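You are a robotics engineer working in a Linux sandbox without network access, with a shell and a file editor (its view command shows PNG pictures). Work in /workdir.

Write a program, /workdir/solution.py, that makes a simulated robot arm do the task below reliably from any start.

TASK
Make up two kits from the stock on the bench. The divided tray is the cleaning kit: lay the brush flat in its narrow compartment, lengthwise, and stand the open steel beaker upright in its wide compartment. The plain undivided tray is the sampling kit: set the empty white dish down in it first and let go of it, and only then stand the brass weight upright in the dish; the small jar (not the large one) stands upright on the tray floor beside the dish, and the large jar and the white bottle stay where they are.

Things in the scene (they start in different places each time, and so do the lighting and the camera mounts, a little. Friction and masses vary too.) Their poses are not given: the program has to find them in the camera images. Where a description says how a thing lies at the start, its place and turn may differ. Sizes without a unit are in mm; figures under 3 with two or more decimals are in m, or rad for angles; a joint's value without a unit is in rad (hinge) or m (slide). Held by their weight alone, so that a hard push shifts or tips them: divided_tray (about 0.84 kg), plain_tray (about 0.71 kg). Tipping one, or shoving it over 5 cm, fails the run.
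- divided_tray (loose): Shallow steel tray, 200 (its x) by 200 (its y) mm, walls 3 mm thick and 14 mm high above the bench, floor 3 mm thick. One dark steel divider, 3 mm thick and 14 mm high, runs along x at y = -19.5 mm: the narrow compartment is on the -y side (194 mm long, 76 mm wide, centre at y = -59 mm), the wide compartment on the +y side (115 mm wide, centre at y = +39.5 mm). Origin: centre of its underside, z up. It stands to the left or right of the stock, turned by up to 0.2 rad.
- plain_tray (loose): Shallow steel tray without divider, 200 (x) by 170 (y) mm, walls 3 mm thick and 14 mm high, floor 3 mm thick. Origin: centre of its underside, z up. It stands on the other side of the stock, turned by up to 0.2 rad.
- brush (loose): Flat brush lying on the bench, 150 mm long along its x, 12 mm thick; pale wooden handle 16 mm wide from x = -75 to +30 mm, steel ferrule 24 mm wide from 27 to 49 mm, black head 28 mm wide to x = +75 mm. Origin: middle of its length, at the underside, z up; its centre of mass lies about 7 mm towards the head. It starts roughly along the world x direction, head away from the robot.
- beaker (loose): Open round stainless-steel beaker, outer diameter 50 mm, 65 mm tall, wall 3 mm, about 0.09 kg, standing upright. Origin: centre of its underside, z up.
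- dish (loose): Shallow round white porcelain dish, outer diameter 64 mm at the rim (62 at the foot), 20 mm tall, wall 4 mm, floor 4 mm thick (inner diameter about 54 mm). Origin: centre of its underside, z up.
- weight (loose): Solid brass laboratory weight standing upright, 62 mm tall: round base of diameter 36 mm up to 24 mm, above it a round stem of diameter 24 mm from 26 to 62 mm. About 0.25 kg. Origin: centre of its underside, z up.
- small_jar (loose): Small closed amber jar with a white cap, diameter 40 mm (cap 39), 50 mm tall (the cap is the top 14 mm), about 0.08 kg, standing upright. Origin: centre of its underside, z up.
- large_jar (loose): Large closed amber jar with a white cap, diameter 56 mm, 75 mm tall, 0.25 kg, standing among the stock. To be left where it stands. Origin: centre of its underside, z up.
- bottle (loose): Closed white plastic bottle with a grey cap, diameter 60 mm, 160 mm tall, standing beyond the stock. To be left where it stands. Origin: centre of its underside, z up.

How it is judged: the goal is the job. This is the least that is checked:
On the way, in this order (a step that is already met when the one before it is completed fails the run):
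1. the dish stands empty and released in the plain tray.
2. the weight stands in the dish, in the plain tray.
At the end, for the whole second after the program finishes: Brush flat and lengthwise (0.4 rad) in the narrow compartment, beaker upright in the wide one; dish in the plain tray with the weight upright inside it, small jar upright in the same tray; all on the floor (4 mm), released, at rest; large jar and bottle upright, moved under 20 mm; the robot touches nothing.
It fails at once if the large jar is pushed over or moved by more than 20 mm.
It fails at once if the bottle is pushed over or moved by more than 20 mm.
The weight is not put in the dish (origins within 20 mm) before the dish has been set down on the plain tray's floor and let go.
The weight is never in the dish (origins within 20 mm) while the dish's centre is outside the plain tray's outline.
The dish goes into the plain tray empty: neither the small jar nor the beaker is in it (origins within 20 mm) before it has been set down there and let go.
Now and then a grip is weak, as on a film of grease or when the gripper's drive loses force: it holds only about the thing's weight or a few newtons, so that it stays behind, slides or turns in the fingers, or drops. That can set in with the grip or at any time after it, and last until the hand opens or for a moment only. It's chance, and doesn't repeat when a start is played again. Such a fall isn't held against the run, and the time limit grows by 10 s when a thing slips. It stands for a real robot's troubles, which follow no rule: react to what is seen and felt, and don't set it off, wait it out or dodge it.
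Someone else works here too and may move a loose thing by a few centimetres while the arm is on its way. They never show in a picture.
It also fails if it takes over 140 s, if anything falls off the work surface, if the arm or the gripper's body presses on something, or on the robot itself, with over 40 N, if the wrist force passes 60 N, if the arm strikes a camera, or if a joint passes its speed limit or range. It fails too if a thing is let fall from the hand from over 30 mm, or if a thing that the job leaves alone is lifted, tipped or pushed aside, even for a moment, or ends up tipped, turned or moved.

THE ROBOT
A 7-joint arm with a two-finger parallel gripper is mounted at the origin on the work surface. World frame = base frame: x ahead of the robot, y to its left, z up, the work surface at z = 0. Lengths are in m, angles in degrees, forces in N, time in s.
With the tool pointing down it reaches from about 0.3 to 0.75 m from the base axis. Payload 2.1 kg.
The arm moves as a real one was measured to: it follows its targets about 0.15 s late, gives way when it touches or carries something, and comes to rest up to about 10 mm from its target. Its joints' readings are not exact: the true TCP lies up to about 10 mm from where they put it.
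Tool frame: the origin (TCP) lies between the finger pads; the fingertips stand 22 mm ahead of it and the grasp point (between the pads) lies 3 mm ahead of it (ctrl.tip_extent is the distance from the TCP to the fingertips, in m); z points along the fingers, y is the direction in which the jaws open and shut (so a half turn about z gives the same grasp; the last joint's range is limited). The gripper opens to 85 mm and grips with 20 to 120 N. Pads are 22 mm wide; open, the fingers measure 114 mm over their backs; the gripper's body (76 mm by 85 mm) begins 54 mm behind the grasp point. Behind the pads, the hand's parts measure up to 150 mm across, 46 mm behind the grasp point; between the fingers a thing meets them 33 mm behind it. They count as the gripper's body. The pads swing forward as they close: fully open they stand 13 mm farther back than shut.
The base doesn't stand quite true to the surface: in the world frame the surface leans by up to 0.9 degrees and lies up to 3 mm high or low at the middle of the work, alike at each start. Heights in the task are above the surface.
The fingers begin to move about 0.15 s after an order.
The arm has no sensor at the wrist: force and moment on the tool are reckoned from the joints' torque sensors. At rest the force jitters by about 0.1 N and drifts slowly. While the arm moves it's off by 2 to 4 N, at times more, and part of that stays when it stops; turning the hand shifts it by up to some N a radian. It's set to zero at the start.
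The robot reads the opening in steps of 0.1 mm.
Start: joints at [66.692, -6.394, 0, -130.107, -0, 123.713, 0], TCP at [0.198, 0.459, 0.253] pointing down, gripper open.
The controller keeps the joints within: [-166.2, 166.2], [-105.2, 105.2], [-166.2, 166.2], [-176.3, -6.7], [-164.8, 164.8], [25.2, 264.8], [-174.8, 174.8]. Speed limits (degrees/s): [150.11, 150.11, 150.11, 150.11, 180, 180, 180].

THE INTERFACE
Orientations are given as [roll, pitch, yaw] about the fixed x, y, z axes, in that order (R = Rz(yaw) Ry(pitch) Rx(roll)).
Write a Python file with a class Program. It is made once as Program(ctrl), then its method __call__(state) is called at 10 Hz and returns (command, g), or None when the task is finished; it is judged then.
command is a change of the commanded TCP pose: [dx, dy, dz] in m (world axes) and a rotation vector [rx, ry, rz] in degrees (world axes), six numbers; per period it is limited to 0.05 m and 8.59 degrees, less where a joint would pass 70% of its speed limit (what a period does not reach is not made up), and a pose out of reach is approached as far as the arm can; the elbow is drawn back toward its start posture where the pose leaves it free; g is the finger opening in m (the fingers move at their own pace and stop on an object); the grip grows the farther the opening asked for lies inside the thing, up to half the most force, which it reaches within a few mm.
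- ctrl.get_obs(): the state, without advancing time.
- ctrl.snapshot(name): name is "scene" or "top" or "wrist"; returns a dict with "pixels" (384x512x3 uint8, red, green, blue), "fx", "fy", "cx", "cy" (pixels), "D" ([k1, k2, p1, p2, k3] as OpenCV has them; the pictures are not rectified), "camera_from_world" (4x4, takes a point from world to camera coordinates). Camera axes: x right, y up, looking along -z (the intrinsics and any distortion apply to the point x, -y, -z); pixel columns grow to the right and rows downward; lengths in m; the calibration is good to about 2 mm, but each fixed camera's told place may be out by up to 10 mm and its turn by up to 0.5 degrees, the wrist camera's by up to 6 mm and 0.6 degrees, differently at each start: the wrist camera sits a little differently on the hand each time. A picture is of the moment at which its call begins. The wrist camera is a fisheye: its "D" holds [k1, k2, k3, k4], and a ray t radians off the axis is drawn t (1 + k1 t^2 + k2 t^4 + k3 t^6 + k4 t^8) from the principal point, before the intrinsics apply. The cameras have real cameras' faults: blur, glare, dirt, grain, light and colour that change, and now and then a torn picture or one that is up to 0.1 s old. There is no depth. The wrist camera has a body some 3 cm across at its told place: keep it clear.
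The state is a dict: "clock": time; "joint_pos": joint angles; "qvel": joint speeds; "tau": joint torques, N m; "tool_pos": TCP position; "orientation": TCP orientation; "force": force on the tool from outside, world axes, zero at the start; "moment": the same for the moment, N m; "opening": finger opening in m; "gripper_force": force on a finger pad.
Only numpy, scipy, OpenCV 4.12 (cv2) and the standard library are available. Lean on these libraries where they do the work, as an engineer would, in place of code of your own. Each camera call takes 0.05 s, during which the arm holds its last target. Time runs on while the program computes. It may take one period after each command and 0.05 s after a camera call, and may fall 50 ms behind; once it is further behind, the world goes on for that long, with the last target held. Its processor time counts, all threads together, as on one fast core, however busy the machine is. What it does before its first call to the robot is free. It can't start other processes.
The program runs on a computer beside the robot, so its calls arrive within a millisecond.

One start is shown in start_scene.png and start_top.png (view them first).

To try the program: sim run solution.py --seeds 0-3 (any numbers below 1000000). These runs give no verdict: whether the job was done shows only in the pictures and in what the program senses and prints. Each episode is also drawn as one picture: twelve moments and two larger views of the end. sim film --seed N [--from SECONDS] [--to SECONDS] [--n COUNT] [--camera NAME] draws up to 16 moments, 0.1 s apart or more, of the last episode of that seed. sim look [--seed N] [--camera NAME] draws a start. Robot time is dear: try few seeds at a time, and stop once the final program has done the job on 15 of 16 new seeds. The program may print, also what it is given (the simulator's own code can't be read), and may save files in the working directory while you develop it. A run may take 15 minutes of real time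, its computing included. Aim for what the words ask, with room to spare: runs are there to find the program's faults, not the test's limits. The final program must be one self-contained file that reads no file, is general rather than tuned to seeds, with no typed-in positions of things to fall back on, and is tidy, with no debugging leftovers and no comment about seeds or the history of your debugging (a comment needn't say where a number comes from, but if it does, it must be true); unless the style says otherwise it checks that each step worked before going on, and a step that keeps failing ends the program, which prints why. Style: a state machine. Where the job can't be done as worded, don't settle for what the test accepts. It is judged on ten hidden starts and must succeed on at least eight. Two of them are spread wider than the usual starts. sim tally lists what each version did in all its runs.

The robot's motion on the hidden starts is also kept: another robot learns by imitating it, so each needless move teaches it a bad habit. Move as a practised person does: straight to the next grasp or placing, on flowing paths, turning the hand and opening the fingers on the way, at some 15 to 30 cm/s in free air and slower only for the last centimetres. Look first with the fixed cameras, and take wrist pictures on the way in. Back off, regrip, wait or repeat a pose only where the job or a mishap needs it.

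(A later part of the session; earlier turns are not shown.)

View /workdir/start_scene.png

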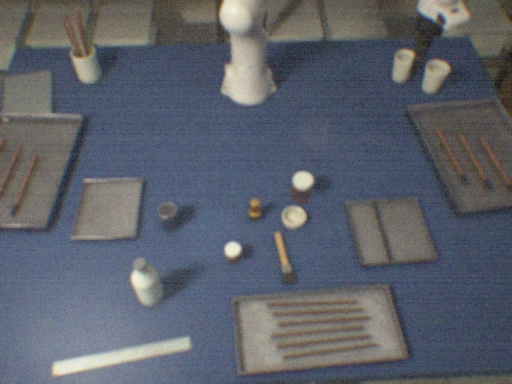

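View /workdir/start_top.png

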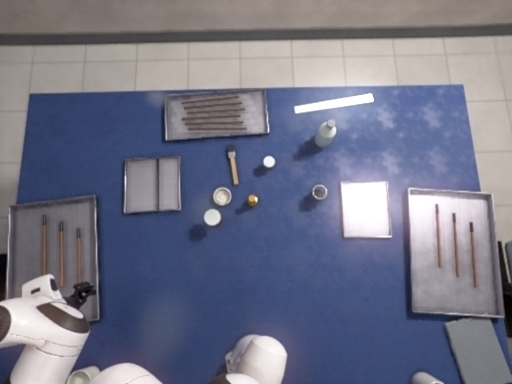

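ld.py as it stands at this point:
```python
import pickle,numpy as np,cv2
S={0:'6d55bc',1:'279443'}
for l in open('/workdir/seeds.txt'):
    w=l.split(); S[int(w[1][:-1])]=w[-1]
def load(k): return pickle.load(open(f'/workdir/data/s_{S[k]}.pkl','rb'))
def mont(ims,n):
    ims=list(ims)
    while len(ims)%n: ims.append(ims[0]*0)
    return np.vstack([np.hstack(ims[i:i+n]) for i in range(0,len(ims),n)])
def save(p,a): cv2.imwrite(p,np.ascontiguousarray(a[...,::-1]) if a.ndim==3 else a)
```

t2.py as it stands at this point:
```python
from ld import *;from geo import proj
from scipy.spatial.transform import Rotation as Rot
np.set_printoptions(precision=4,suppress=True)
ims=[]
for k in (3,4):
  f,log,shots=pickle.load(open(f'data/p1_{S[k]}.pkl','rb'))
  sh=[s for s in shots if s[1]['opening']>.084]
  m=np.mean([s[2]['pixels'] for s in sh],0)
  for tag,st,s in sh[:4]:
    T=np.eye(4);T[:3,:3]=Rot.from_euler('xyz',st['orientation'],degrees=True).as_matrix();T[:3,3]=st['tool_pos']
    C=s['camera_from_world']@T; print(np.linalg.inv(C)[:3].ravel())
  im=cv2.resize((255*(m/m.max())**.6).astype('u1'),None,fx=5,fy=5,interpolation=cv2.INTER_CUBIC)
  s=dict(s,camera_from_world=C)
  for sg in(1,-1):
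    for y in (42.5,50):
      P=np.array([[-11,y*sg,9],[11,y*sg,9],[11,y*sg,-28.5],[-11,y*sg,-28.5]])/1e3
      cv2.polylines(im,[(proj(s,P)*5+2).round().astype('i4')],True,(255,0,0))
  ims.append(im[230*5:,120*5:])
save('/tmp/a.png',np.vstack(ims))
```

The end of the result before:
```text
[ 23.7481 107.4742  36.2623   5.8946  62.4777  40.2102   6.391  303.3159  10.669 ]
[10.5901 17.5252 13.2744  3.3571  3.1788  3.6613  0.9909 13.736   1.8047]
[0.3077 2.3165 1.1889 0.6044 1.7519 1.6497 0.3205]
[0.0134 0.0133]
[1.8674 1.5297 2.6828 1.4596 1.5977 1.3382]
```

```bash
cd /workdir; cat > solution.py <<'E'
"""Make up a cleaning kit and a sampling kit from the stock on the bench.

The fixed cameras find everything first. A state machine then moves one thing after the
other (choose, reach, grip, carry, set_down, release, withdraw) while the wrist camera keeps
the map up to date. Whatever is lost on the way is searched for and picked again.

Units are m, rad and s, except in the shape tables, which are in mm. A hand pose is
[x, y, z, yaw, tilt].
"""
import itertools
import math
from collections import Counter, deque, namedtuple

import cv2
import numpy as np
from scipy.spatial.transform import Rotation

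cv2.setNumThreads(1)

DT = 0.1
UP = np.array([0.0, 0.0, 1.0])
TRAYS = ("divided_tray", "plain_tray")
FLOOR = {"divided_tray": 0.003, "plain_tray": 0.003, "dish": 0.004}
FULL_OPEN = 0.085
MAX_TRIES = 5

# For each thing to be moved: where it goes, its width between the pads, the opening with
# which it is approached, and the TCP's place on it.
Job = namedtuple("Job", "home width opening grip")
JOBS = {
    "brush": Job("divided_tray", 0.016, 0.042, (0.007, 0, 0.025)),
    "beaker": Job("divided_tray", 0.050, 0.076, (0, 0, 0.046)),
    "dish": Job("plain_tray", 0.064, 0.085, (0, 0, 0.021)),
    "weight": Job("dish", 0.024, 0.052, (0, 0, 0.052)),
    "small_jar": Job("plain_tray", 0.040, 0.066, (0, 0, 0.034)),
}
# Places for each thing in the frame of its home.
SPOTS = {
    "brush": [(0, -0.059)],
    "beaker": [(0, 0.040), (0.035, 0.040), (-0.035, 0.040)],
    "dish": [(0.040, 0), (-0.040, 0)],
    "weight": [(0, 0)],
    "small_jar": [(0.050, 0), (-0.050, 0)],
}


# ---------------------------------------------------------------- geometry

def rot(yaw, tilt=0.0):
    c, s, ct, st = math.cos(yaw), math.sin(yaw), math.cos(tilt), math.sin(tilt)
    return np.array([[c * ct, -s, c * st], [s * ct, c, s * st], [-st, 0, ct]])


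def hand_rot(pose):
    return rot(pose[3], pose[4]) * (1, -1, -1)


def wrap(angle):
    return (angle + np.pi) % (2 * np.pi) - np.pi


def norm(v):
    return np.linalg.norm(v, axis=-1)


def circle(r, z, n=24):
    a = np.arange(n) * 2 * np.pi / n
    return np.column_stack([r * np.cos(a), r * np.sin(a), np.full(n, z)]) / 1000


def cone(r0, z0, r1, z1):
    return np.vstack([circle(r0, z0), circle(r1, z1)])


def block(x0, x1, y0, y1, z0, z1):
    return np.array(list(itertools.product((x0, x1), (y0, y1), (z0, z1)))) / 1000


def lines(corners, spacing):
    """Points and tangents along a polyline given in mm."""
    points, tangents = [], []
    for a, b in itertools.pairwise(np.array(corners, float)):
        n = max(2, round(norm(b - a) / spacing))
        points.append(a + np.outer((np.arange(n) + 0.5) / n, b - a))
        tangents.append(np.tile((b - a) / norm(b - a), (n, 1)))
    return np.hstack([np.vstack(points) / 1000, np.vstack(tangents)])


def rectangle(x0, x1, y0, y1, z, spacing):
    return lines([(x0, y0, z), (x1, y0, z), (x1, y1, z), (x0, y1, z), (x0, y0, z)], spacing)


# ---------------------------------------------------------------- shapes

# Convex parts in painting order, each with its shade (light, warm, gold) against the bench.
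PARTS = {
    "divided_tray": [(block(-100, 100, -100, 100, 0, 14), (1, 1, 0)),
                     (block(-97, 97, -22, -17, 3, 14), (-1, 1, 0))],
    "plain_tray": [(block(-100, 100, -85, 85, 0, 14), (1, 1, 0))],
    "brush": [(block(-75, 30, -8, 8, 0, 12), (1, 1.5, 1)),
              (block(49, 75, -14, 14, 0, 12), (-0.5, 0.8, 0)),
              (block(27, 49, -12, 12, 0, 12), (1, 1, 0))],
    "beaker": [(cone(25, 0, 25, 65), (-0.2, 0.3, 0)), (circle(25, 65), (1, 1, 0)),
               (circle(21.5, 65), (-0.2, 1, 0))],
    "dish": [(cone(31, 0, 32, 20), (0.7, 1, 0)), (circle(32, 20), (1, 1, 0)),
             (circle(28, 20), (0.85, 1, 0))],
    "weight": [(cone(18, 0, 18, 24), (0.3, 1, 1)), (cone(12, 24, 12, 62), (0.3, 1, 1)),
               (circle(12, 62), (1, 1, 1))],
    "small_jar": [(cone(20, 0, 20, 36), (-0.3, 1, 0)), (cone(19.5, 36, 19.5, 50), (0.6, 1, 0)),
                  (circle(19.5, 50), (1, 1, 0))],
    "large_jar": [(cone(28, 0, 28, 60), (-0.3, 1, 0)), (cone(27.5, 60, 27.5, 75), (0.6, 1, 0)),
                  (circle(27.5, 75), (1, 1, 0))],
    "bottle": [(cone(30, 0, 30, 115), (0.9, 1, 0)), (cone(30, 115, 14, 138), (1, 1, 0)),
               (cone(15, 138, 15, 160), (0.5, 1, 0))],
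}
POINTS = {name: np.vstack([p for p, _ in parts]) for name, parts in PARTS.items()}
HEIGHT = {name: p[:, 2].max() for name, p in POINTS.items()}

# How much each picture channel (light, warm, gold, edge) tells about a thing, on the bench
# and on a tray.
TRUST = {
    "divided_tray": (0.25, 0.75, 0, 0), "plain_tray": (0.25, 0.75, 0, 0),
    "brush": (0.4, 0.45, 0.15, 0), "beaker": (0.5, 0.5, 0, 0), "dish": (0.5, 0.5, 0, 0),
    "weight": (0.1, 0.3, 0.6, 0), "small_jar": (0.6, 0.4, 0, 0), "large_jar": (0.6, 0.4, 0, 0),
    "bottle": (0.4, 0.6, 0, 0),
}
TRUST_ON_TRAY = {"brush": (0, 0, 0.6, 0.4), "weight": (0, 0, 0.8, 0.2)}
EDGES_ONLY = (0, 0, 0, 1)
GRAIN = (0.05, 0.04, 0.03, 0.03)

# Sharp edges of the round things: rims (r, z) seen all round, hoops (r, z) seen on the
# camera's side, and flanks (r, z0, z1).
ROUND_EDGES = {
    "beaker": ([(25, 65), (22, 65)], [], []),
    "dish": ([(32, 20), (28, 20)], [], []),
    "weight": ([(12, 62)], [(18, 0), (18, 24)], [(12, 32, 60), (18, 2, 22)]),
    "small_jar": ([(19.5, 50)], [(20, 0), (20, 36)], [(20, 2, 34)]),
    "large_jar": ([(27.5, 75)], [(28, 0)], [(28, 2, 58)]),
    "bottle": ([], [(30, 0)], [(30, 5, 105)]),
}
FLAT_EDGES = {
    "plain_tray": np.vstack([rectangle(-100, 100, -85, 85, 14, 10), rectangle(-97, 97, -82, 82, 14, 20)]),
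    "divided_tray": np.vstack([rectangle(-100, 100, -100, 100, 14, 10), rectangle(-97, 97, -97, 97, 14, 20)]),
    "brush": np.vstack([lines([(26, 8, 10), (-75, 8, 10)], 6), lines([(26, -8, 10), (-75, -8, 10)], 6),
                        lines([(-75, -7, 11), (-75, 7, 11)], 2), rectangle(27, 49, -12, 12, 12, 4),
                        lines([(50, 14, 11), (75, 14, 11), (75, -14, 11), (50, -14, 11)], 4)]),
}


def tray_walls(half_y):
    return [(0, s * (half_y - 1.5), 100, 1.5, 0, 14) for s in (1, -1)] + \
           [(s * 98.5, 0, 1.5, half_y, 0, 14) for s in (1, -1)]


# What the hand must keep off: upright prisms (x, y, half length, half width, rounding, top).
SOLIDS = {name: np.array(solids) / 1000 for name, solids in {
    "divided_tray": tray_walls(100) + [(0, -19.5, 100, 1.5, 0, 14)],
    "plain_tray": tray_walls(85),
    "brush": [(-24, 0, 51, 8, 0, 12), (51, 0, 24, 14, 0, 12)],
    "beaker": [(0, 0, 0, 0, 25, 65)],
    "dish": [(0, 0, 0, 0, 32, 20)],
    "weight": [(0, 0, 0, 0, 18, 26), (0, 0, 0, 0, 12, 62)],
    "small_jar": [(0, 0, 0, 0, 20, 50)],
    "large_jar": [(0, 0, 0, 0, 28, 75)],
    "bottle": [(0, 0, 0, 0, 30, 135), (0, 0, 0, 0, 18, 160)],
}.items()}


def edges_of(name, eye):
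    """Points and tangents of the edges that show from `eye`, all in the thing's own frame."""
    if name in FLAT_EDGES:
        return FLAT_EDGES[name]
    rims, hoops, flanks = ROUND_EDGES[name]
    bearing, distance = math.atan2(eye[1], eye[0]), 1000 * norm(eye[:2])

    def arc(r, z, a):
        return np.column_stack([r * np.cos(a) / 1000, r * np.sin(a) / 1000, np.full(len(a), z / 1000),
                                -np.sin(a), np.cos(a), 0 * a])

    edges = [arc(r, z, np.arange(40) * np.pi / 20) for r, z in rims]
    for r, z in hoops:
        if distance > 1.5 * r:
            edges.append(arc(r, z, bearing + math.acos(r / distance) * np.linspace(-1, 1, 14)))
    for (r, z0, z1), side in itertools.product(flanks, (1, -1)):
        if distance > 1.5 * r:
            a = bearing + side * math.acos(r / distance)
            x, y = r * math.cos(a), r * math.sin(a)
            edges.append(lines([(x, y, z0), (x, y, z1)], 6))
    return np.vstack(edges) if edges else np.empty((0, 6))


def fingertip(opening):
    """How far the fingertips stand ahead of the TCP: the pads swing on links 57 mm long."""
    return 0.022 - 0.94 * (0.057 - math.sqrt(0.057 ** 2 - (opening / 2 - 0.005) ** 2))


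def hand_points(opening, camera):
    """Points on the outside of the hand and its camera, in the tool frame."""
    y, z = 500 * opening, 1000 * fingertip(opening)
    span = 63 + 12 * opening / FULL_OPEN
    finger = [(11, y, z), (11, y + 8, z), (8, y + 14.5, z - 6), (11, y + 14.5, z - 25), (19, y + 14, z - 40),
              (14, y + 30, z - 40), (14, span, -40), (14, span - 12, -40), (19, 40, -48)]
    points = [(x * sx, y * sy, z) for x, y, z in finger for sx in (-1, 0, 1) for sy in (-1, 1)]
    body = circle(1, 0, 20) * (40, 45, 0)
    return np.vstack([np.array(points) / 1000, body - 0.051 * UP, circle(50, -150, 16),
                      circle(24, 0, 10) + camera + 0.02 * UP, [camera * (0.65, 0.65, 1) + 0.02 * UP]])


def hand_shadow(opening):
    """Convex parts that cover the hand in the wrist picture, in the tool frame."""
    y, z = 500 * opening, 1000 * fingertip(opening)
    finger = [block(-12, 12, y - 1, y + 15, z - 38, z + 1), block(-17, 17, y, y + 38, z - 75, z - 36),
              np.vstack([block(-20, 20, y - 2, y + 14, z - 50, z - 38), block(-20, 20, 5, 25, -80, -70)])]
    return finger + [p * (1, -1, 1) for p in finger] + [block(-30, 30, -45, 45, -80, -52)]


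def pad_edges():
    """The edges of the fully open pads that the wrist camera sees, in the tool frame."""
    y, z = 500 * FULL_OPEN, 1000 * fingertip(FULL_OPEN)
    edges = []
    for s, seen in ((1, 18), (-1, 36)):
        edges.append(lines([(11, s * y, z - seen), (11, s * y, z), (-11, s * y, z)], 2.5))
        edges.append(lines([(-11, s * y, z), (-11, s * (y + 7.3), z)], 0.8))
        edges.append(lines([(-11, s * (y + 7.3), z), (-11, s * (y + 7.3), z - 36)], 4))
    return np.vstack(edges)


# ---------------------------------------------------------------- vision

Match = namedtuple("Match", "score pos yaw")
PROFILE = np.arange(-24, 24.1, 0.5)


class View:
    """One picture, or the median of three, with its camera."""

    def __init__(self, shots, mount_error=np.zeros(3)):
        shot = shots[0]
        self.K = np.array([[shot["fx"], 0, shot["cx"]], [0, shot["fy"], shot["cy"]], [0, 0, 1.0]])
        self.D = np.asarray(shot["D"], float)
        self.fisheye = len(self.D) == 4
        self.T = (np.diag([1.0, -1, -1, 1]) @ shot["camera_from_world"])[:3]
        self.T[:, 3] -= self.T[:, :3] @ mount_error
        self.eye = -self.T[:, :3].T @ self.T[:, 3]
        frames = [s["pixels"].astype(np.float32) for s in shots]
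        rgb = frames[0]
        if len(frames) == 3:
            level = np.mean([f.mean() for f in frames])
            a, b, c = [f * (level / f.mean()) for f in frames]
            rgb = np.maximum(np.minimum(a, b), np.minimum(np.maximum(a, b), c))
        r, g, b = cv2.split(cv2.GaussianBlur(rgb, (0, 0), 0.7))
        scale = 2 / (r + b + 30)
        light, warm = cv2.log((r + g + b) / 3 + 30), (r - b) * scale
        gold = np.maximum((np.minimum(r, g) - b) * scale - 0.08, 0)
        slope = cv2.magnitude(cv2.Sobel(light, -1, 1, 0), cv2.Sobel(light, -1, 0, 1))
        self.channels = cv2.merge([light, warm, gold, cv2.GaussianBlur(slope / (slope + 0.3), (0, 0), 1)])
        self.clear = np.ones(light.shape, np.float32)

    def project(self, points):
        p = points.reshape(-1, 3) @ self.T[:, :3].T + self.T[:, 3]
        p[:, 2] = np.maximum(p[:, 2], 0.005)
        if self.fisheye:
            pixels = cv2.fisheye.distortPoints((p[:, :2] / p[:, 2:])[None], self.K, self.D)
        else:
            pixels = cv2.projectPoints(p, np.zeros(3), np.zeros(3), self.K, self.D)[0]
        return pixels.reshape(points.shape[:-1] + (2,))

    def hide(self, parts):
        for points in parts:
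            cv2.fillConvexPoly(self.clear, cv2.convexHull(self.project(points).round().astype(np.int32)), 0)

    def shows(self, points):
        pixels = self.project(points).astype(np.float32)[None]
        return cv2.remap(self.clear, pixels, None, cv2.INTER_NEAREST)[0] > 0

    def rectify(self, corner, size, step, z):
        """The channels, and where they are valid, laid on a grid in the plane at height z."""
        plane = np.array([[step, 0, corner[0]], [0, step, corner[1]], [0, 0, z], [0, 0, 1]])
        make = cv2.fisheye.initUndistortRectifyMap if self.fisheye else cv2.initUndistortRectifyMap
        u, v = make(self.K, self.D, np.eye(3), np.linalg.inv(self.T @ plane), tuple(map(int, size)), cv2.CV_32FC1)
        return cv2.remap(self.channels, u, v, cv2.INTER_LINEAR), cv2.remap(self.clear, u, v, cv2.INTER_LINEAR) > 0.99

    def match(self, name, pos, yaws, reach, step=0.003, trust=None):
        """The place within `reach` of `pos` where a drawing of the thing correlates best."""
        trust = trust or TRUST[name]
        z = pos[2] + 0.8 * HEIGHT[name]

        def flatten(points, yaw):
            p = points @ rot(yaw).T + pos - self.eye
            return self.eye[:2] + p[:, :2] * (z - self.eye[2]) / p[:, 2:]

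        def correlate(a, b):
            return cv2.matchTemplate(a, b, cv2.TM_CCORR)

        drawings = [[flatten(p, yaw) for p, _ in PARTS[name]] for yaw in yaws]
        extent = np.vstack([outline for drawing in drawings for outline in drawing])
        corner = extent.min(0) - 4 * step
        size = np.ceil((extent.max(0) - corner) / step).astype(int) + 5
        margin = np.round(np.broadcast_to(reach, 2) / step).astype(int)
        image, valid = self.rectify(corner - margin * step, size + 2 * margin, step, z)
        best = Match(-1.0, pos, yaws[0])
        if not valid.any():
            return best
        whole, valid = valid.all(), valid.astype(np.float32)
        layers = cv2.split((image - image[valid > 0].mean(0)) * valid[..., None])
        for yaw, drawing in zip(yaws, drawings):
            template, mask = self.draw(name, [(outline - corner) / step for outline in drawing], size)

            def mean(t):
                return (t * mask).sum() if whole else correlate(valid, t * mask) / seen

            seen = 1.0 if whole else np.maximum(correlate(valid, mask), 0.05)
            score = 0
            for i in np.flatnonzero(trust):
                t, layer = template[i], layers[i]
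                t_mean, level = mean(t), correlate(layer, mask) / seen
                covariance = correlate(layer, t * mask) / seen - t_mean * level
                variance = correlate(layer * layer, mask) / seen - level ** 2 + GRAIN[i] ** 2
                score += trust[i] * covariance / np.sqrt(abs((mean(t * t) - t_mean ** 2 + 0.003) * variance))
            _, top, _, at = cv2.minMaxLoc(score * np.minimum(1, seen / 0.6))
            if top > best.score:
                best = Match(top, pos + np.append((at - margin) * step, 0), yaw)
        return best

    @staticmethod
    def draw(name, outlines, size):
        """A thing's channels as they should look, and the weight of each pixel."""
        canvas = np.zeros((2 * size[1], 2 * size[0], 4), np.float32)
        edge = np.zeros(canvas.shape[:2], np.float32)
        for outline, (_, shade) in zip(outlines, PARTS[name]):
            hull = cv2.convexHull((outline * 32 + 8).astype(np.int32))
            cv2.fillConvexPoly(canvas, hull, (*shade, 1), shift=4)
            cv2.fillConvexPoly(edge, hull, 0, shift=4)
            cv2.polylines(edge, [hull], True, 2, shift=4)
        *shades, body, edge = [cv2.GaussianBlur(cv2.resize(c, tuple(size), interpolation=cv2.INTER_AREA), (0, 0), 0.8)
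                               for c in (*cv2.split(canvas), edge)]
        mask = cv2.dilate((body > 0.5).astype(np.float32), cv2.getStructuringElement(cv2.MORPH_ELLIPSE, (7, 7)))
        return shades + [edge], mask / mask.sum()

    def profiles(self, points, tangents, moves):
        """The channels' slopes across each model edge, and how many pixels each move shifts it."""
        h = 1e-4
        pixels = self.project(np.stack([points, points + h * tangents] + [points + h * m for m in moves]))
        along = pixels[1] - pixels[0]
        normals = along[:, ::-1] * (1, -1) / (norm(along)[:, None] + 1e-12)
        samples = (pixels[0][:, None] + PROFILE[:, None] * normals[:, None]).astype(np.float32)
        values = cv2.remap(self.channels, samples, None, cv2.INTER_LINEAR, borderMode=cv2.BORDER_REPLICATE)
        return np.gradient(values[..., :2], 0.5, axis=1), ((pixels[2:] - pixels[0]) * normals).sum(-1).T / h

    def fit(self, name, pos, yaw, depth):
        """Refine a thing's pose on its edges, looking up to `depth` nearer and farther."""
        R = rot(yaw)
        edges = edges_of(name, (self.eye - pos) @ R)
        arms, tangents = edges[:, :3] @ R.T, edges[:, 3:] @ R.T
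        seen = self.shows(arms + pos) if len(edges) else np.zeros(1, bool)
        if seen.mean() < 0.4:
            return Match(0.0, pos, yaw)
        arms, tangents = arms[seen], tangents[seen]
        ray = pos + 0.8 * HEIGHT[name] * UP - self.eye
        moves = np.array([(1, 0, 0), (0, 1, 0), ray / ray[2]])
        sideways = np.linspace(-0.003, 0.003, 7)
        spans = [sideways, sideways, np.linspace(-depth, depth, 7)]
        turn = [np.cross(UP, arms)] if name in FLAT_EDGES else []
        spans += [np.linspace(-0.04, 0.04, 5)] * len(turn)
        shift, quality = align(*self.profiles(arms + pos, tangents, [*moves, *turn]), spans)
        return Match(quality, pos + shift[:3] @ moves, yaw + shift[3:].sum())


def align(slopes, jacobian, spans):
    """The move that lays model edges on picture edges, and the share of them that then fit."""
    strength = norm(slopes)
    strength = strength / (strength + 0.03 + 0.3 * strength.max(1, keepdims=True))
    rows, middle = np.arange(len(strength)), len(PROFILE) // 2
    trials = np.stack(np.meshgrid(*spans), -1).reshape(-1, len(spans))
    columns = np.clip((2 * trials @ jacobian.T + middle + 0.5).astype(int), 0, len(PROFILE) - 1)
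    shift = trials[cv2.blur(strength, (3, 1))[rows, columns].sum(1).argmax()]
    prior = np.diag([1 / span[-1] ** 2 for span in spans])
    for width in (2.0, 1.5, 1.0):
        offsets = PROFILE - (jacobian @ shift)[:, None]
        at = np.clip((strength * np.exp(-offsets ** 2 / (8 * width ** 2))).argmax(1), 1, len(PROFILE) - 2)
        before, peak, after = (strength[rows, at + k] for k in (-1, 0, 1))
        miss = offsets[rows, at] + np.clip(0.25 * (after - before) / (abs(2 * peak - before - after) + 1e-6), -2, 2)
        weighted = jacobian.T * peak ** 2 / (1 + (miss / width) ** 2) ** 2
        shift = shift + np.linalg.solve(weighted @ jacobian + prior, weighted @ miss - prior @ shift)
    return shift, np.mean((abs(miss) < 1.3) & (peak > 0.3))


def find_trays(top, scene):
    """Both trays, and how far the scene camera's picture lies off the top camera's."""
    def find(name, y):
        rough = top.match(name, np.array([0.5, y, 0]), np.arange(-0.3, 0.31, 0.1), (0.2, 0.18), 0.008)
        fine = top.match(name, rough.pos, rough.yaw + np.arange(-0.06, 0.061, 0.03), 0.012, 0.004)
        return fine, scene.match(name, fine.pos, [fine.yaw], 0.032, 0.004)

    layouts = [[find(name, y) for name, y in zip(TRAYS, (side, -side))] for side in (0.32, -0.32)]
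    layout = max(layouts, key=lambda pairs: sum(a.score + b.score for a, b in pairs))
    offset = np.average([b.pos - a.pos for a, b in layout], 0, [max(b.score, 0.1) ** 4 for _, b in layout])
    return {name: a for name, (a, _) in zip(TRAYS, layout)}, offset


def find_stock(top, scene, offset):
    """The brush and the six round things: the best reading of the blobs on the bench."""
    corner, step = np.array([0.2, -0.5]), 0.004
    warm = cv2.GaussianBlur(top.rectify(corner, (165, 250), step, 0.03)[0][..., 1], (0, 0), 1)
    blobs = cv2.GaussianBlur(cv2.morphologyEx(warm, cv2.MORPH_TOPHAT, np.ones((23, 23))), (0, 0), 3)
    spots = []
    for _ in range(14):
        at = cv2.minMaxLoc(blobs)[3]
        spots.append(np.append(corner + np.array(at) * step, 0))
        cv2.circle(blobs, at, 11, 0, -1)

    def shortlist(matches, name):
        """The four best separate matches, scored by both cameras."""
        kept = []
        for m in sorted(matches, key=lambda m: -m.score):
            if len(kept) < 4 and all(norm(m.pos - k.pos) > 0.02 for k in kept):
                second = scene.match(name, m.pos + offset, [m.yaw], 0.009)
                kept.append(m._replace(score=(m.score + second.score) / 2))
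        return kept

    rough = max((top.match("brush", s, np.arange(-1.2, 1.21, 0.2), 0.05, 0.006) for s in spots[:9]),
                key=lambda m: m.score)
    found = {"brush": top.match("brush", rough.pos, rough.yaw + np.arange(-0.12, 0.121, 0.04), 0.012)}
    lists = [shortlist([top.match(name, s, [0], 0.045 if name == "bottle" else 0.021) for s in spots], name)
             for name in ROUND_EDGES]
    readings = np.array(list(itertools.product(range(4), repeat=len(lists))))
    scores = np.array([[m.score for m in options] for options in lists])[range(len(lists)), readings]
    places = np.array([[m.pos for m in options] for options in lists])[range(len(lists)), readings]
    clashes = (norm(places[:, :, None] - places[:, None]) < 0.04).sum((1, 2))
    best = readings[(scores.sum(1) - clashes).argmax()]
    return found | {name: options[i] for name, options, i in zip(ROUND_EDGES, lists, best)}


# ---------------------------------------------------------------- the map

class Thing:
    def __init__(self, name, pos, yaw):
        self.name = name
        self.surveyed = pos
        self.sightings = deque(maxlen=3)
        self.put(pos, yaw)

    def put(self, pos, yaw):
        """Set the pose from something other than the wrist camera."""
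        self.pos, self.yaw = pos, yaw
        self.sightings.clear()
        self.seen_at = -math.inf

    def sight(self, match, now):
        """Take the median of the last sightings, which outvotes a torn or late picture."""
        self.sightings.append(np.append(match.pos, match.yaw))
        pose = np.median(self.sightings, 0) if len(self.sightings) == 3 else self.sightings[-1]
        self.pos, self.yaw, self.seen_at = pose[:3], pose[3], now

    def steady(self):
        """Whether the last two sightings agree."""
        return len(self.sightings) > 1 and norm(self.sightings[-1][:2] - self.sightings[-2][:2]) < 0.004

    def local(self, pos):
        return (pos - self.pos) @ rot(self.yaw)

    def solids(self):
        solids = SOLIDS[self.name]
        centres = solids[:, :2] @ rot(self.yaw)[:2, :2].T + self.pos[:2]
        return np.column_stack([centres, solids[:, 2:5], solids[:, 5] + self.pos[2], np.full(len(solids), self.yaw)])


def clearance(poses, points, solids):
    """For each hand pose, the gap between the hand's points and the nearest solid."""
    world = np.stack([points @ hand_rot(pose).T + pose[:3] for pose in poses]).astype(np.float32)
    low, high = world.min((0, 1)) - 0.03, world.max((0, 1)) + 0.03
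    gaps = np.full(world.shape[:2], 0.03, np.float32)
    for x, y, half_x, half_y, radius, top, yaw in solids.tolist():
        c, s, size = math.cos(yaw), math.sin(yaw), math.hypot(half_x, half_y) + radius
        if top > low[2] and low[0] - size < x < high[0] + size and low[1] - size < y < high[1] + size:
            dx, dy = world[..., 0] - x, world[..., 1] - y
            u, v = np.maximum(abs(dx * c + dy * s) - half_x, 0), np.maximum(abs(dy * c - dx * s) - half_y, 0)
            gaps = np.minimum(gaps, np.maximum(np.sqrt(u * u + v * v) - radius, world[..., 2] - top))
    return gaps.min(1)


# ---------------------------------------------------------------- motion

METRIC = np.array([1, 1, 1, 0.22, 0.3])  # a turn counts as so many metres per radian
SPEED, ACCELERATION, BRAKING, CREEP = 0.30, 0.7, 0.3, 0.03


class Path:
    """Up, across and down again with rounded corners, followed at a speed that suits it."""

    def __init__(self, start, goal, leave, mouth, height, bow=0.0, creep=0.002):
        """It runs straight up to height `leave`, and straight down from above height `mouth`."""
        self.goal = goal
        top, over = start.copy(), goal.copy()
        top[2], over[2] = max(height, start[2]), height
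        via = (top + over) / 2
        via[:2] += bow * np.array([top[1] - over[1], over[0] - top[0]]) / (norm(over[:2] - top[:2]) + 1e-6)
        half = norm((via - top) * METRIC) + 1e-9
        ends = min(0.10, 0.7 * half) / half
        rise, fall = top.copy(), over.copy()
        rise[2] = np.clip(max(leave, top[2] - 0.07), start[2], top[2])
        fall[2] = min(max(mouth + 0.012, height - 0.06), height)
        out, back = top + ends * (via - top), over + ends * (via - over)
        u = np.linspace(0, 1, 25)[:, None]
        corners = [(1 - u) ** 2 * a + 2 * u * (1 - u) * b + u ** 2 * c
                   for a, b, c in ((rise, top, out), (out, via, back), (back, over, fall))]
        poses = np.vstack([start, *corners, goal])
        along = np.append(0, np.cumsum(norm(np.diff(poses, axis=0) * METRIC) + 1e-9))
        self.length, self.across = along[-1], along[[1, -2]]
        self.gate = self.length - max(0.0, min(mouth, fall[2]) - goal[2])
        self.s = np.linspace(0, self.length, int(self.length / 0.003) + 3)
        self.poses = np.column_stack([np.interp(self.s, along, column) for column in poses.T])
        self.creep = creep
        self.done, self.shift = 0.0, np.zeros(5)
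        self.limits = None

    def speed_limits(self):
        step = self.s[1]
        bend = norm(np.gradient(np.gradient(self.poses[:, :3], step, axis=0), step, axis=0))
        limits = np.clip(np.sqrt(ACCELERATION / (bend + 1e-6)), 0.06, SPEED)
        left = np.maximum(self.length - self.s - self.creep, 0)
        limits = np.minimum(limits, np.sqrt(CREEP ** 2 + 2 * BRAKING * left))
        return np.sqrt(np.minimum.accumulate((limits ** 2 + 2 * ACCELERATION * self.s)[::-1])[::-1]
                       - 2 * ACCELERATION * self.s)

    def at(self, s):
        pose = np.array([np.interp(s, self.s, column) for column in self.poses.T])
        return pose + np.interp(s, self.across + (-1e-6, 0), (0, 1)) * self.shift

    def ahead(self, spacing=0.02):
        stops = np.linspace(self.done, self.length, int((self.length - self.done) / spacing) + 2)
        return np.array([self.at(s) for s in stops])

    def steer(self, goal):
        """Ease the path's end towards a corrected goal."""
        change = 0.7 * (goal - self.goal - self.shift)
        self.shift = self.shift + change * min(1, 0.012 / (norm(change * METRIC) + 1e-9))

    def advance(self, speed, gate_open):
        """Go on by one period, stopping at the gate unless it is open. Returns the new speed."""
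        if self.limits is None:
            self.limits = self.speed_limits()
        end = self.length if gate_open else max(self.gate, self.done)
        speed = min(speed + ACCELERATION * DT, np.interp(self.done + 0.7 * speed * DT, self.s, self.limits),
                    math.sqrt(2 * ACCELERATION * (end - self.done) + (ACCELERATION * DT / 2) ** 2)
                    - (0 if gate_open else ACCELERATION * DT / 2))
        self.done = min(end, self.done + max(speed, 0) * DT)
        return max(speed, 0)

    def finished(self):
        return self.done >= self.length - 1e-6


class Arm:
    """Makes the arm follow a reference pose by cancelling its drag, friction and sag."""

    LINKS = [(0, 0.333, 0), (0, 0, -1), (0, 0.316, 1), (0.0825, 0, 1), (-0.0825, 0.384, -1), (0, 0, 1), (0.088, 0, 1)]
    # A joint and tool impedance model, fitted to logged free moves.
    STIFFNESS = (24, 107, 36, 6, 62, 40, 6.4), (303, 10.7)
    DAMPING = (10.6, 17.5, 13.3, 3.4, 3.2, 3.7, 1.0), (13.7, 1.8)
    FRICTION = np.array([0.3, 2.3, 1.2, 0.6, 1.75, 1.65, 0.3])
    LAG = 0.15

    def __init__(self, state):
        self.read(state)
        self.ref = np.append(self.pos, (math.atan2(self.R[1, 0], self.R[0, 0]), 0))
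        self.sent_pos, self.sent_R = self.pos, self.R
        self.history = deque([(self.now, self.ref)], maxlen=8)
        self.trim, self.rubbing, self.error = np.zeros(6), np.zeros(7), np.zeros(6)
        self.velocity = np.zeros(6)

    def read(self, state):
        self.now, self.pos, self.joints = state["clock"], np.array(state["tool_pos"]), np.radians(state["joint_pos"])
        self.R = Rotation.from_euler("xyz", state["orientation"], degrees=True).as_matrix()
        self.force, self.opening, self.squeeze = np.array(state["force"]), state["opening"], state["gripper_force"]

    def sense(self, state):
        self.read(state)
        times, poses = zip(*self.history)
        due = np.array([np.interp(self.now - self.LAG, times, column) for column in np.array(poses).T])
        self.error = np.append(due[:3] - self.pos, Rotation.from_matrix(hand_rot(due) @ self.R.T).as_rotvec())

    def jacobian(self):
        R, origin, columns = np.eye(3), np.zeros(3), []
        for (a, d, twist), q in zip(self.LINKS, self.joints):
            flip = 1 - abs(twist)
            twisted = R @ np.array([[1, 0, 0], [0, flip, -twist], [0, twist, flip]])
            origin = origin + a * R[:, 0] + d * twisted[:, 2]
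            R = twisted @ rot(q)
            columns.append(np.append(np.cross(R[:, 2], self.pos - origin), R[:, 2]))
        return np.array(columns).T

    def command(self, ref, now, learn):
        """The command for this period. `learn` says along which axes the trim may adapt."""
        velocity = np.append(ref[:3] - self.ref[:3],
                             Rotation.from_matrix(hand_rot(ref) @ hand_rot(self.ref).T).as_rotvec()) / DT
        J = self.jacobian()
        K, D = (np.diag(joint) + J.T * np.repeat(tool, 3) @ J for joint, tool in (self.STIFFNESS, self.DAMPING))
        mobility = np.array([1, 1, 0.3, 1, 1, 1, 1])
        to_joints = mobility[:, None] * np.linalg.pinv(J * mobility, 0.02)
        rates = to_joints @ velocity
        self.rubbing += (np.sign(rates) - self.rubbing) * np.tanh(abs(rates) / 0.02)
        drag = J @ np.linalg.solve(K, D @ to_joints @ self.velocity + self.FRICTION * self.rubbing)
        lead = drag + (0.013 - self.LAG) * self.velocity

        error = self.error.copy()
        for part, fast in ((slice(0, 3), 0.06), (slice(3, 6), 0.3)):
            v = self.velocity[part]
            error[part] -= v * (v @ error[part]) / (v @ v + fast ** 2)
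        limit = np.repeat((0.015, 0.06), 3)
        self.trim = np.clip(self.trim + 0.25 * learn * error, -limit, limit)

        offset = lead + self.trim
        step = ref[:3] + offset[:3] - self.sent_pos
        turn = Rotation.from_matrix(Rotation.from_rotvec(offset[3:]).as_matrix() @ hand_rot(ref) @ self.sent_R.T)
        turn = turn.as_rotvec()
        step, turn = step * min(1, 0.045 / (norm(step) + 1e-9)), turn * min(1, 0.145 / (norm(turn) + 1e-9))
        self.sent_pos, self.sent_R = self.sent_pos + step, Rotation.from_rotvec(turn).as_matrix() @ self.sent_R
        self.history.extend([(now, self.ref), (now + DT, ref)])
        self.ref, self.velocity = ref, velocity
        return np.append(step, np.degrees(turn))


# ---------------------------------------------------------------- the job

class GiveUp(Exception):
    pass


class Program:
    """Each state is a method, called once a period; go() switches to another."""

    def __init__(self, ctrl):
        self.ctrl = ctrl
        self.arm = None
        self.state, self.ticks = self.survey, 0
        self.things, self.tries = {}, Counter()
        self.name = self.path = self.hold = None
        self.placed = set()
        self.fingers, self.speed = FULL_OPEN, 0.0
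        self.mount_error, self.pad_slopes = None, []
        self.pictured_at = -math.inf
        self.checked_at = dict.fromkeys(PARTS, -math.inf)
        self.forces = deque(maxlen=6)

    def __call__(self, state):
        if self.arm is None:
            self.arm = Arm(state)
        self.arm.sense(state)
        self.ref, self.learn = self.arm.ref, np.ones(6)
        try:
            while self.state is not None:
                current = self.state
                self.ticks += 1
                current()
                if self.state == current or self.ref is not self.arm.ref:
                    break
        except GiveUp as reason:
            print("Stopped:", reason)
            return None
        if self.state is None:
            return None
        self.forces.append(self.arm.force[2])
        return self.arm.command(self.ref, self.ctrl.get_obs()["clock"], self.learn), self.fingers

    def go(self, state):
        self.state, self.ticks = state, 0

    def count_try(self, what):
        self.tries[what] += 1
        if self.tries[what] > MAX_TRIES:
            raise GiveUp(f"could not {what} in {MAX_TRIES} tries")

    # ------------------------------------------------------------ seeing

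    def look(self, *wanted):
        """Every other period, take a wrist picture and update the wanted things and one more."""
        arm = self.arm
        if arm.now - self.pictured_at < 0.2:
            return False
        self.pictured_at = arm.now
        view = self.wrist_view()
        if self.mount_error is None:
            self.calibrate(view)
            return False
        for name in wanted:
            self.track(view, self.things[name])
        others = [t for t in self.things.values() if t.name not in wanted and not (self.hold and t.name == self.name)
                  and view.shows(POINTS[t.name][::3] @ rot(t.yaw).T + t.pos).mean() > 0.7]
        for thing in sorted(others, key=lambda t: self.checked_at[t.name])[:1]:
            self.track(view, thing)
        return True

    def wrist_view(self):
        arm = self.arm
        error = np.zeros(3) if self.mount_error is None else self.mount_error
        view = View([self.ctrl.snapshot("wrist")], arm.R @ error)
        self.camera = (view.eye - arm.pos) @ arm.R
        parts = hand_shadow(min(arm.opening, FULL_OPEN))
        if self.hold:
            parts += [self.held_points(1.12 * p) for p, _ in PARTS[self.name]]
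        view.hide([p @ arm.R.T + arm.pos for p in parts])
        return view

    def calibrate(self, view):
        """Find where the wrist camera really sits from the open pads, which stay put in its pictures."""
        arm, edges = self.arm, pad_edges()
        slopes, jacobian = view.profiles(edges[:, :3] @ arm.R.T + arm.pos, edges[:, 3:] @ arm.R.T, -arm.R.T)
        self.pad_slopes.append(slopes)
        if len(self.pad_slopes) >= 6:
            shift, quality = align(np.mean(self.pad_slopes, 0), jacobian, [np.linspace(-0.008, 0.008, 17)] * 3)
            if quality > 0.6 or len(self.pad_slopes) >= 10:
                self.mount_error = shift if quality > 0.4 else np.zeros(3)

    def tray_under(self, pos):
        for name in TRAYS:
            if np.all(abs(self.things[name].local(pos)[:2]) < POINTS[name].max(0)[:2]):
                return self.things[name]
        return None

    def track(self, view, thing, reach=0.048):
        """Look for a thing where it should be, and failing that a little farther around."""
        name = thing.name
        self.checked_at[name] = self.arm.now
        if view.shows(POINTS[name] @ rot(thing.yaw).T + thing.pos).mean() < 0.25 or \
                view.eye[2] < HEIGHT[name] + 0.06:
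            return
        on_tray = name not in TRAYS and self.tray_under(thing.pos)
        trust = TRUST_ON_TRAY.get(name, EDGES_ONLY) if on_tray else None
        known = bool(thing.sightings)
        fit = Match(0.0, thing.pos, thing.yaw)
        if known:
            fit = view.fit(name, thing.sightings[-1][:3], thing.sightings[-1][3], 0.004)
        if fit.score < 0.75:
            yaws = thing.yaw + np.array([0, -0.1, 0.1, -0.2, 0.2] if name in FLAT_EDGES else [0])
            step = 0.005 if name in TRAYS else 0.003 if name in ("brush", "bottle") else 0.002
            rough = view.match(name, thing.pos, yaws, reach, step, trust)
            if rough.score < (0.3 if on_tray else 0.45):
                return
            fit = view.fit(name, rough.pos, rough.yaw, 0.006 if known else 0.012)
            fit = view.fit(name, fit.pos, fit.yaw, 0.004)
        taken = any(norm(fit.pos[:2] - t.pos[:2]) < 0.025 for t in self.things.values()
                    if t.name in ROUND_EDGES and t is not thing and not (self.hold and t.name == self.name)
                    and {t.name, name} != {"dish", "weight"})
        if fit.score > 0.55 and abs(fit.pos[2]) < 0.03 and (name in TRAYS or not taken):
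            thing.sight(fit, self.arm.now)
            self.carry_over_drift()

    def carry_over_drift(self):
        """Things seen only by the fixed cameras share the offset found for the others."""
        untouched = [t for t in self.things.values() if t.surveyed is not None]
        offsets = [t.pos - t.surveyed for t in untouched if t.steady() and norm(t.pos - t.surveyed) < 0.03]
        for thing in untouched:
            if offsets and not thing.sightings:
                thing.pos = thing.surveyed + np.median(offsets, 0)

    def fresh(self, name, age=0.6):
        return self.things[name].steady() and self.arm.now - self.things[name].seen_at < age

    # ------------------------------------------------------------ planning

    def solids(self, *skip):
        return np.vstack([t.solids() for t in self.things.values() if t.name not in skip])

    def held_points(self, points):
        """Points of the held thing in the tool frame."""
        origin, R = self.hold
        return points @ R.T + origin

    def load_points(self):
        points = POINTS[self.name][::2] if self.name != "brush" else FLAT_EDGES["brush"][::2, :3] * (1, 1, 0)
        return self.held_points(points)

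    def best_pose(self, poses, points, solids):
        """Of several hand poses the one with room around it and the least turning: (index, gap)."""
        poses = np.array(poses)
        entry = poses + 0.03 * np.eye(5)[2]
        gaps = np.minimum(clearance(poses, points, solids), clearance(entry, points, solids))
        twist = abs(poses[:, 3] - np.arctan2(poses[:, 1], poses[:, 0]))
        cost = (250 * np.maximum(0.016 - gaps, 0) + 1000 * np.maximum(0.005 - gaps, 0) + 100 * (twist > 2.6)
                + 0.35 * abs(poses[:, 3] - self.arm.ref[3]) + 0.25 * twist ** 2
                + 2 * norm(poses[:, :2] - self.arm.ref[:2]))
        return cost.argmin(), gaps[cost.argmin()]

    def grasp_pose(self, name, turn):
        thing = self.things[name]
        return np.append(thing.pos + rot(thing.yaw) @ JOBS[name].grip, (thing.yaw + turn, 0))

    def best_grasp(self, name):
        """The hand's turn relative to the thing, and the room left around the hand."""
        turns = np.arange(-np.pi, np.pi + 0.01, np.pi if name == "brush" else np.pi / 18)
        i, gap = self.best_pose([self.grasp_pose(name, turn) for turn in turns],
                                hand_points(JOBS[name].opening, self.camera), self.solids(name))
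        return turns[i], gap

    def place_pose(self, spot, turn):
        """The hand pose that puts the held thing on a spot of its home."""
        home = self.things[JOBS[self.name].home]
        pose = np.append(home.pos + rot(home.yaw) @ (*spot, FLOOR[home.name]), (turn, 0))
        if self.name == "brush":
            pose[3] += home.yaw
        pose[:3] -= hand_rot(pose) @ self.hold[0]
        return pose

    def best_place(self):
        turns = np.arange(-np.pi, np.pi + 0.01, np.pi if self.name == "brush" else np.pi / 18)
        options = list(itertools.product(SPOTS[self.name], turns))
        points = np.vstack([hand_points(self.release_opening(), self.camera), self.load_points()])
        i, _ = self.best_pose([self.place_pose(*option) for option in options], points, self.place_solids())
        return options[i]

    def place_solids(self):
        return self.solids(self.name, "dish") if self.name == "weight" else self.solids(self.name)

    def release_opening(self):
        return min(JOBS[self.name].width + 0.02, FULL_OPEN)

    def plan(self, goal, mouth, lowest, points, solids, creep=0.002):
        """Take the shortest path to the goal that keeps well off everything."""
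        start = self.arm.ref
        self.route = points, solids
        ends = clearance([start, goal], points, solids)
        self.least_gap = min(ends.min(), 0.008) - 0.004
        bows = (0, 0.08, -0.08, 0.16, -0.16) if norm(goal[:2] - start[:2]) > 0.12 else (0,)
        options = sorted(itertools.product(np.arange(0, 0.2, 0.025), bows), key=lambda o: 3 * o[0] + abs(o[1]))
        best = None
        for lift, bow in options:
            path = Path(start, goal, self.leave, mouth, max(lowest, self.leave + 0.025) + lift, bow, creep)
            poses = path.ahead()
            needed = np.minimum(ends[0] + 0.25 * norm(poses[:, :2] - start[:2]),
                                ends[1] + 0.25 * norm(poses[:, :2] - goal[:2]))
            spare = (clearance(poses, points, solids) - np.minimum(needed - 0.003, 0.025)).min()
            spare = min(spare, norm(poses[:, :2]).min() - min(0.3, norm(start[:2]) - 0.01, norm(goal[:2]) - 0.01))
            if best is None or spare > best[0] + 0.002:
                best = spare, path
            if spare >= 0:
                best = spare, path
                break
        self.path, self.leave = best[1], -math.inf

    def follow(self, goal, ready):
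        """Move on along the path; enter its last stretch only when ready and on course."""
        path = self.path
        path.steer(goal)
        miss = goal - path.goal - path.shift
        on_course = norm(miss * METRIC) < 0.003 and norm(self.arm.error[:2]) < 0.004 + 0.1 * (path.gate - path.done)
        self.speed = path.advance(self.speed, path.done > path.gate + 1e-4 or (ready and on_course))
        self.ref = path.at(path.done)
        self.waited = self.waited + 1 if self.speed < 0.01 and self.ticks > 1 else 0

    def blocked(self, solids):
        return clearance(self.path.ahead(0.03), self.route[0], solids).min() < self.least_gap

    def pressed(self, threshold):
        """Whether the upward force on the hand has just risen by so much."""
        return self.arm.force[2] - np.median(list(self.forces)[:4]) > threshold

    def at_home(self, name):
        thing, home = self.things[name], self.things[JOBS[name].home]
        x, y, _ = home.local(thing.pos)
        if name == "weight":
            return math.hypot(x, y) < 0.012
        if name == "brush":
            ends = home.local(POINTS[name] @ rot(thing.yaw).T + thing.pos)
            return abs(ends[:, 0]).max() < 0.098 and abs(ends[:, 1] + 0.059).max() < 0.039 and \
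                abs(math.sin(thing.yaw - home.yaw)) < 0.25
        room = POINTS[name][:, 0].max() - 0.002
        low, high = (-0.018, 0.097) if name == "beaker" else (-0.082, 0.082)
        return abs(x) < 0.097 - room and low + room < y < high - room

    def lost_grip(self):
        return self.arm.opening < JOBS[self.name].width - 0.006

    # ------------------------------------------------------------ states

    def survey(self):
        """Find everything with the fixed cameras."""
        self.count_try("find everything on the bench")
        top, scene = (View([self.ctrl.snapshot(name) for _ in range(3)]) for name in ("top", "scene"))
        found, offset = find_trays(top, scene)
        found |= find_stock(top, scene, offset)
        if min(m.score for m in found.values()) > 0.45:
            self.things = {name: Thing(name, m.pos, m.yaw) for name, m in found.items()}
            self.calibrate(self.wrist_view())
            self.leave = -math.inf
            self.go(self.choose)

    def choose(self):
        """Pick the next thing: the shortest tour, unless a neighbour has to go first."""
        self.placed = {name for name in self.placed if self.at_home(name)}
        left = [name for name in JOBS if name not in self.placed]
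        if not left:
            return self.go(self.finish)
        tours = {}
        for order in itertools.permutations(left):
            if "dish" in order and "weight" in order[:order.index("dish")]:
                continue
            homes = ["plain_tray" if name == "weight" else JOBS[name].home for name in order]
            starts = [self.arm.ref[:3]] + [self.things[home].pos for home in homes]
            length = sum(norm(self.things[name].pos[:2] - start[:2]) for name, start in zip(order, starts))
            tours[order[0]] = min(length, tours.get(order[0], math.inf))
        best_gap = -math.inf
        for name in sorted(tours, key=tours.get):
            gap = self.best_grasp(name)[1]
            if gap > best_gap:
                best_gap, self.name = gap, name
            if gap > 0.012:
                break
        self.go(self.reach)

    def plan_reach(self):
        name, job = self.name, JOBS[self.name]
        self.turn, _ = self.best_grasp(name)
        mouth = self.things[name].pos[2] + HEIGHT[name] + fingertip(job.opening) + 0.015
        points = np.vstack([hand_points(job.opening, self.camera), hand_points(self.fingers, self.camera)[:54]])
        self.plan(self.grasp_pose(name, self.turn), mouth, max(mouth + 0.06, 0.12), points, self.solids(name))

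    def reach(self):
        """Go to the thing, correcting the grasp from wrist pictures on the way in."""
        name = self.name
        if self.ticks == 1:
            self.count_try(f"pick up the {name}")
            self.plan_reach()
        path = self.path
        entered = path.done > path.gate + 1e-4
        if self.mount_error is not None and path.done > path.across[0] + 0.04:
            self.fingers = JOBS[name].opening
        pictured = self.look(name) if path.length - path.done > 0.012 else False
        goal = self.grasp_pose(name, self.turn)
        if entered and (norm((goal - path.goal - path.shift)[:2]) > 0.009 or self.pressed(9)):
            self.leave = path.at(path.gate)[2]
            return self.go(self.reach)
        if pictured and not entered and self.blocked(self.solids(name)):
            self.plan_reach()
            goal = self.grasp_pose(name, self.turn)
        self.follow(goal, self.fresh(name))
        if self.path.finished():
            self.go(self.grip)
        elif self.waited > 12:
            self.go(self.search)

    def grip(self):
        """Close the fingers and check that they stop at the thing's width."""
        arm, job, thing = self.arm, JOBS[self.name], self.things[self.name]
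        self.fingers, self.speed = max(job.width - 0.014, 0), 0.0
        if self.ticks > 2:
            self.learn[:] = 0
        still = self.ticks > 4 and abs(arm.opening - self.last_opening) < 0.0005
        self.last_opening = arm.opening
        if not still:
            return
        self.leave = thing.pos[2] + HEIGHT[self.name] + 0.025
        thing.surveyed = None
        if abs(arm.opening - job.width) > 0.006:
            return self.go(self.let_go)
        R = hand_rot(arm.ref)
        self.hold = (thing.pos - arm.pos) @ R * (1, 0, 1), R.T @ rot(thing.yaw)
        self.leave = arm.ref[2] + 0.016
        self.go(self.carry)

    def plan_carry(self):
        self.spot = self.best_place()
        goal = self.place_pose(*self.spot)
        points = np.vstack([hand_points(JOBS[self.name].width, self.camera), self.load_points()])
        self.plan(goal, goal[2] + 0.026, goal[2] + 0.065, points, self.place_solids(), creep=0.006)

    def carry(self):
        """Take the thing to its place, watching both the grip and the place."""
        home = JOBS[self.name].home
        if self.lost_grip():
            return self.go(self.let_go)
        if self.ticks == 1:
            self.plan_carry()
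        path = self.path
        entered = path.done > path.gate + 1e-4
        if not entered and self.look(home) and self.blocked(self.place_solids()):
            self.plan_carry()
        self.follow(self.place_pose(*self.spot), self.fresh(home, 1.0) or self.waited > 10)
        if self.path.length - self.path.done < 0.006 or (entered and self.pressed(6)):
            self.go(self.set_down)

    def set_down(self):
        """Creep down until the thing is felt to stand."""
        arm = self.arm
        if self.lost_grip():
            return self.go(self.let_go)
        self.learn[2] = 0
        if self.pressed(3.5) or arm.error[2] < -0.007:
            self.ref = np.append(arm.ref[:2], (arm.pos[2], *arm.ref[3:]))
            return self.go(self.release)
        if arm.pos[2] < self.place_pose(*self.spot)[2] - 0.02:
            raise GiveUp(f"felt no floor under the {self.name}")
        self.ref = arm.ref - CREEP * DT * np.eye(5)[2]

    def release(self):
        """Open the fingers."""
        arm, thing = self.arm, self.things[self.name]
        self.learn[:], self.speed = 0, 0.0
        if self.ticks == 1:
            origin, R = self.hold
            axis = hand_rot(arm.ref) @ R[:, 0]
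            thing.put(arm.pos + hand_rot(arm.ref) @ origin, math.atan2(axis[1], axis[0]) * (self.name == "brush"))
            self.fingers, self.hold = self.release_opening(), None
        if arm.opening > JOBS[self.name].width + 0.006 or self.ticks > 10:
            self.leave = thing.pos[2] + HEIGHT[self.name] + 0.025
            self.go(self.withdraw)

    def rise(self, height, top_speed=0.2):
        """Go straight up for one period; True once there."""
        left = height - self.arm.ref[2]
        self.speed = min(self.speed + ACCELERATION * DT, top_speed, math.sqrt(2 * ACCELERATION * max(left, 0)))
        self.ref = self.arm.ref + min(self.speed * DT, max(left, 0)) * np.eye(5)[2]
        return left < 0.002

    def withdraw(self):
        """Start upwards, and go on to the next thing once this one is seen in its place."""
        name = self.name
        self.look(name)
        if self.things[name].sightings and self.at_home(name):
            self.placed.add(name)
            return self.go(self.choose)
        if self.rise(self.leave + 0.04) and self.ticks > 12:
            self.go(self.search)

    def let_go(self):
        """The hand is empty or has a bad hold: open it and look for the thing."""
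        if self.ticks == 1:
            thing = self.things[self.name]
            print(f"The {self.name} is not held.")
            if self.hold:
                thing.put(np.append(self.arm.pos[:2], thing.pos[2]), thing.yaw)
            self.hold, self.speed = None, 0.0
            self.fingers = JOBS[self.name].opening
        if self.ticks > 4:
            self.go(self.search)

    def search(self):
        """Look down on where the thing was last, from higher up."""
        name, thing = self.name, self.things[self.name]
        if self.ticks == 1:
            self.count_try(f"find the {name}")
            thing.put(thing.pos, thing.yaw)
        if self.arm.now - self.pictured_at > 0.2 and self.arm.pos[2] > 0.1:
            self.pictured_at = self.arm.now
            self.track(self.wrist_view(), thing, 0.14)
        if thing.steady():
            if self.at_home(name):
                self.placed.add(name)
            return self.go(self.choose)
        self.rise(0.2)
        if self.ticks > 30:
            raise GiveUp(f"cannot see the {name}")

    def finish(self):
        """Lift the hand clear."""
        self.look()
        if self.rise(self.leave + 0.04):
            self.go(None if all(map(self.at_home, JOBS)) else self.choose)
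E
cat > dev_tail.py <<'E'

import pickle, hashlib, time, traceback
_P=Program
class _C:
    def __init__(s,c,p): s.c=c; s.p=p; s.tip_extent=c.tip_extent
    def get_obs(s): return s.c.get_obs()
    def snapshot(s,n):
        st=s.c.get_obs(); r=s.c.snapshot(n); p=s.p
        if p.h is None: p.h=hashlib.md5(r['camera_from_world'].tobytes()).hexdigest()[:6]
        p.shots.append(dict(cam=n,st=st,shot=r,state=p.state.__name__,name=p.name,hold=p.hold,me=p.mount_error,ev=[],things={k:(t.pos.copy(),t.yaw) for k,t in p.things.items()})); return r
_cur=[None]
def _wrap(f,tag):
    def g(self,name,*a,**k):
        r=f(self,name,*a,**k)
        if self.fisheye and _cur[0]: _cur[0].shots[-1]['ev'].append((tag,name,tuple(r)))
        return r
    return g
View.match=_wrap(View.match,'m');View.fit=_wrap(View.fit,'f')
_s=Thing.sight
def _sight(self,m,now):
    _cur[0].shots[-1]['ev'].append(('s',self.name,tuple(m))); _s(self,m,now)
Thing.sight=_sight
class Program(_P):
    def __init__(s,c):
        s.h=None;s.shots=[];s.log=[];s.trail=[];_cur[0]=s
        super().__init__(_C(c,s))
    def go(s,st):
        s.trail.append('%.1f %s'%(s.arm.now,(st.__name__ if st else 'END')+(':'+s.name if st and st.__name__=='reach' else '')))
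        super().go(st)
    def __call__(s,st):
        t=time.process_time()
        try: r=super().__call__(st)
        except Exception: print(traceback.format_exc()); r=None
        a=s.arm
        s.log.append(dict(st=st,state=s.state.__name__ if s.state else '',name=s.name,ref=a.ref,err=a.error,trim=a.trim,sent=a.sent_pos,sentR=a.sent_R,g=s.fingers,cpu=time.process_time()-t,t1=s.ctrl.get_obs()['clock'],done=(s.path.done,s.path.gate,s.path.length) if s.path else None))
        if r is None or st['clock']>138 or st['clock']>getattr(s,'dump_at',20):
            pass
        if r is None or st['clock']>125:
            print(s.h,'mount',None if s.mount_error is None else (s.mount_error*1e3).round(1),len(s.pad_slopes),' | '.join(x for x in s.trail if not any(w in x for w in ('choose','release','set_down','withdraw','carry'))))
            print('final',{n:(s.things[JOBS[n].home].local(s.things[n].pos)*1e3).round().astype(int).tolist() for n in JOBS} if s.things else None)
            pickle.dump((s.log,s.shots),open(f'runs/{s.h}.pkl','wb'))
            return None
        return r
E
mkdir -p runs
cat > t5.py <<'E'
from ld import *
import solution as s,time
np.set_printoptions(precision=1,suppress=True,linewidth=200)
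for k in (3,4):
  f,log,shots=pickle.load(open(f'data/p1_{S[k]}.pkl','rb'))
  class C:
    def snapshot(_,n): return cur
  p=s.Program(C());p.things={n:s.Thing(n,m[1],m[2]) for n,m in f.items()}
  for tag,st,cur in shots:
    if st['opening']>.084:
      p.arm=s.Arm(st);p.mount_error=None;p.calibrate(p.wrist_view())
      if p.mount_error is not None:print(len(p.pad_slopes),p.mount_error*1e3)
  ims=[]
  for tag,st,cur in shots:
    p.arm=s.Arm(st);t=time.time();v=p.wrist_view();t1=time.time()
    if tag not in f: tag='plain_tray'
    th=p.things[tag];p.track(v,th);t2=time.time()
    print(tag,st['tool_pos']*1e3,th.sightings[-1]*1e3 if th.seen_at==st['clock'] else None,'%.2f'%v.fit(tag,th.pos,th.yaw,.004).score,'%.0f %.0f ms'%((t1-t)*1e3,(t2-t1)*1e3))
    im=cur['pixels'].copy();im[v.clear==0,1]+=40
    e=s.edges_of(tag,th.local(v.eye));
    for u in v.project(e[:,:3]@s.rot(th.yaw).T+th.pos): cv2.circle(im,tuple(u.round().astype(int)),0,(255,0,0))
    ims.append(im)
  save(f'/tmp/w{k}.png',mont(ims[2::2],4))
E
python3 t5.py
```

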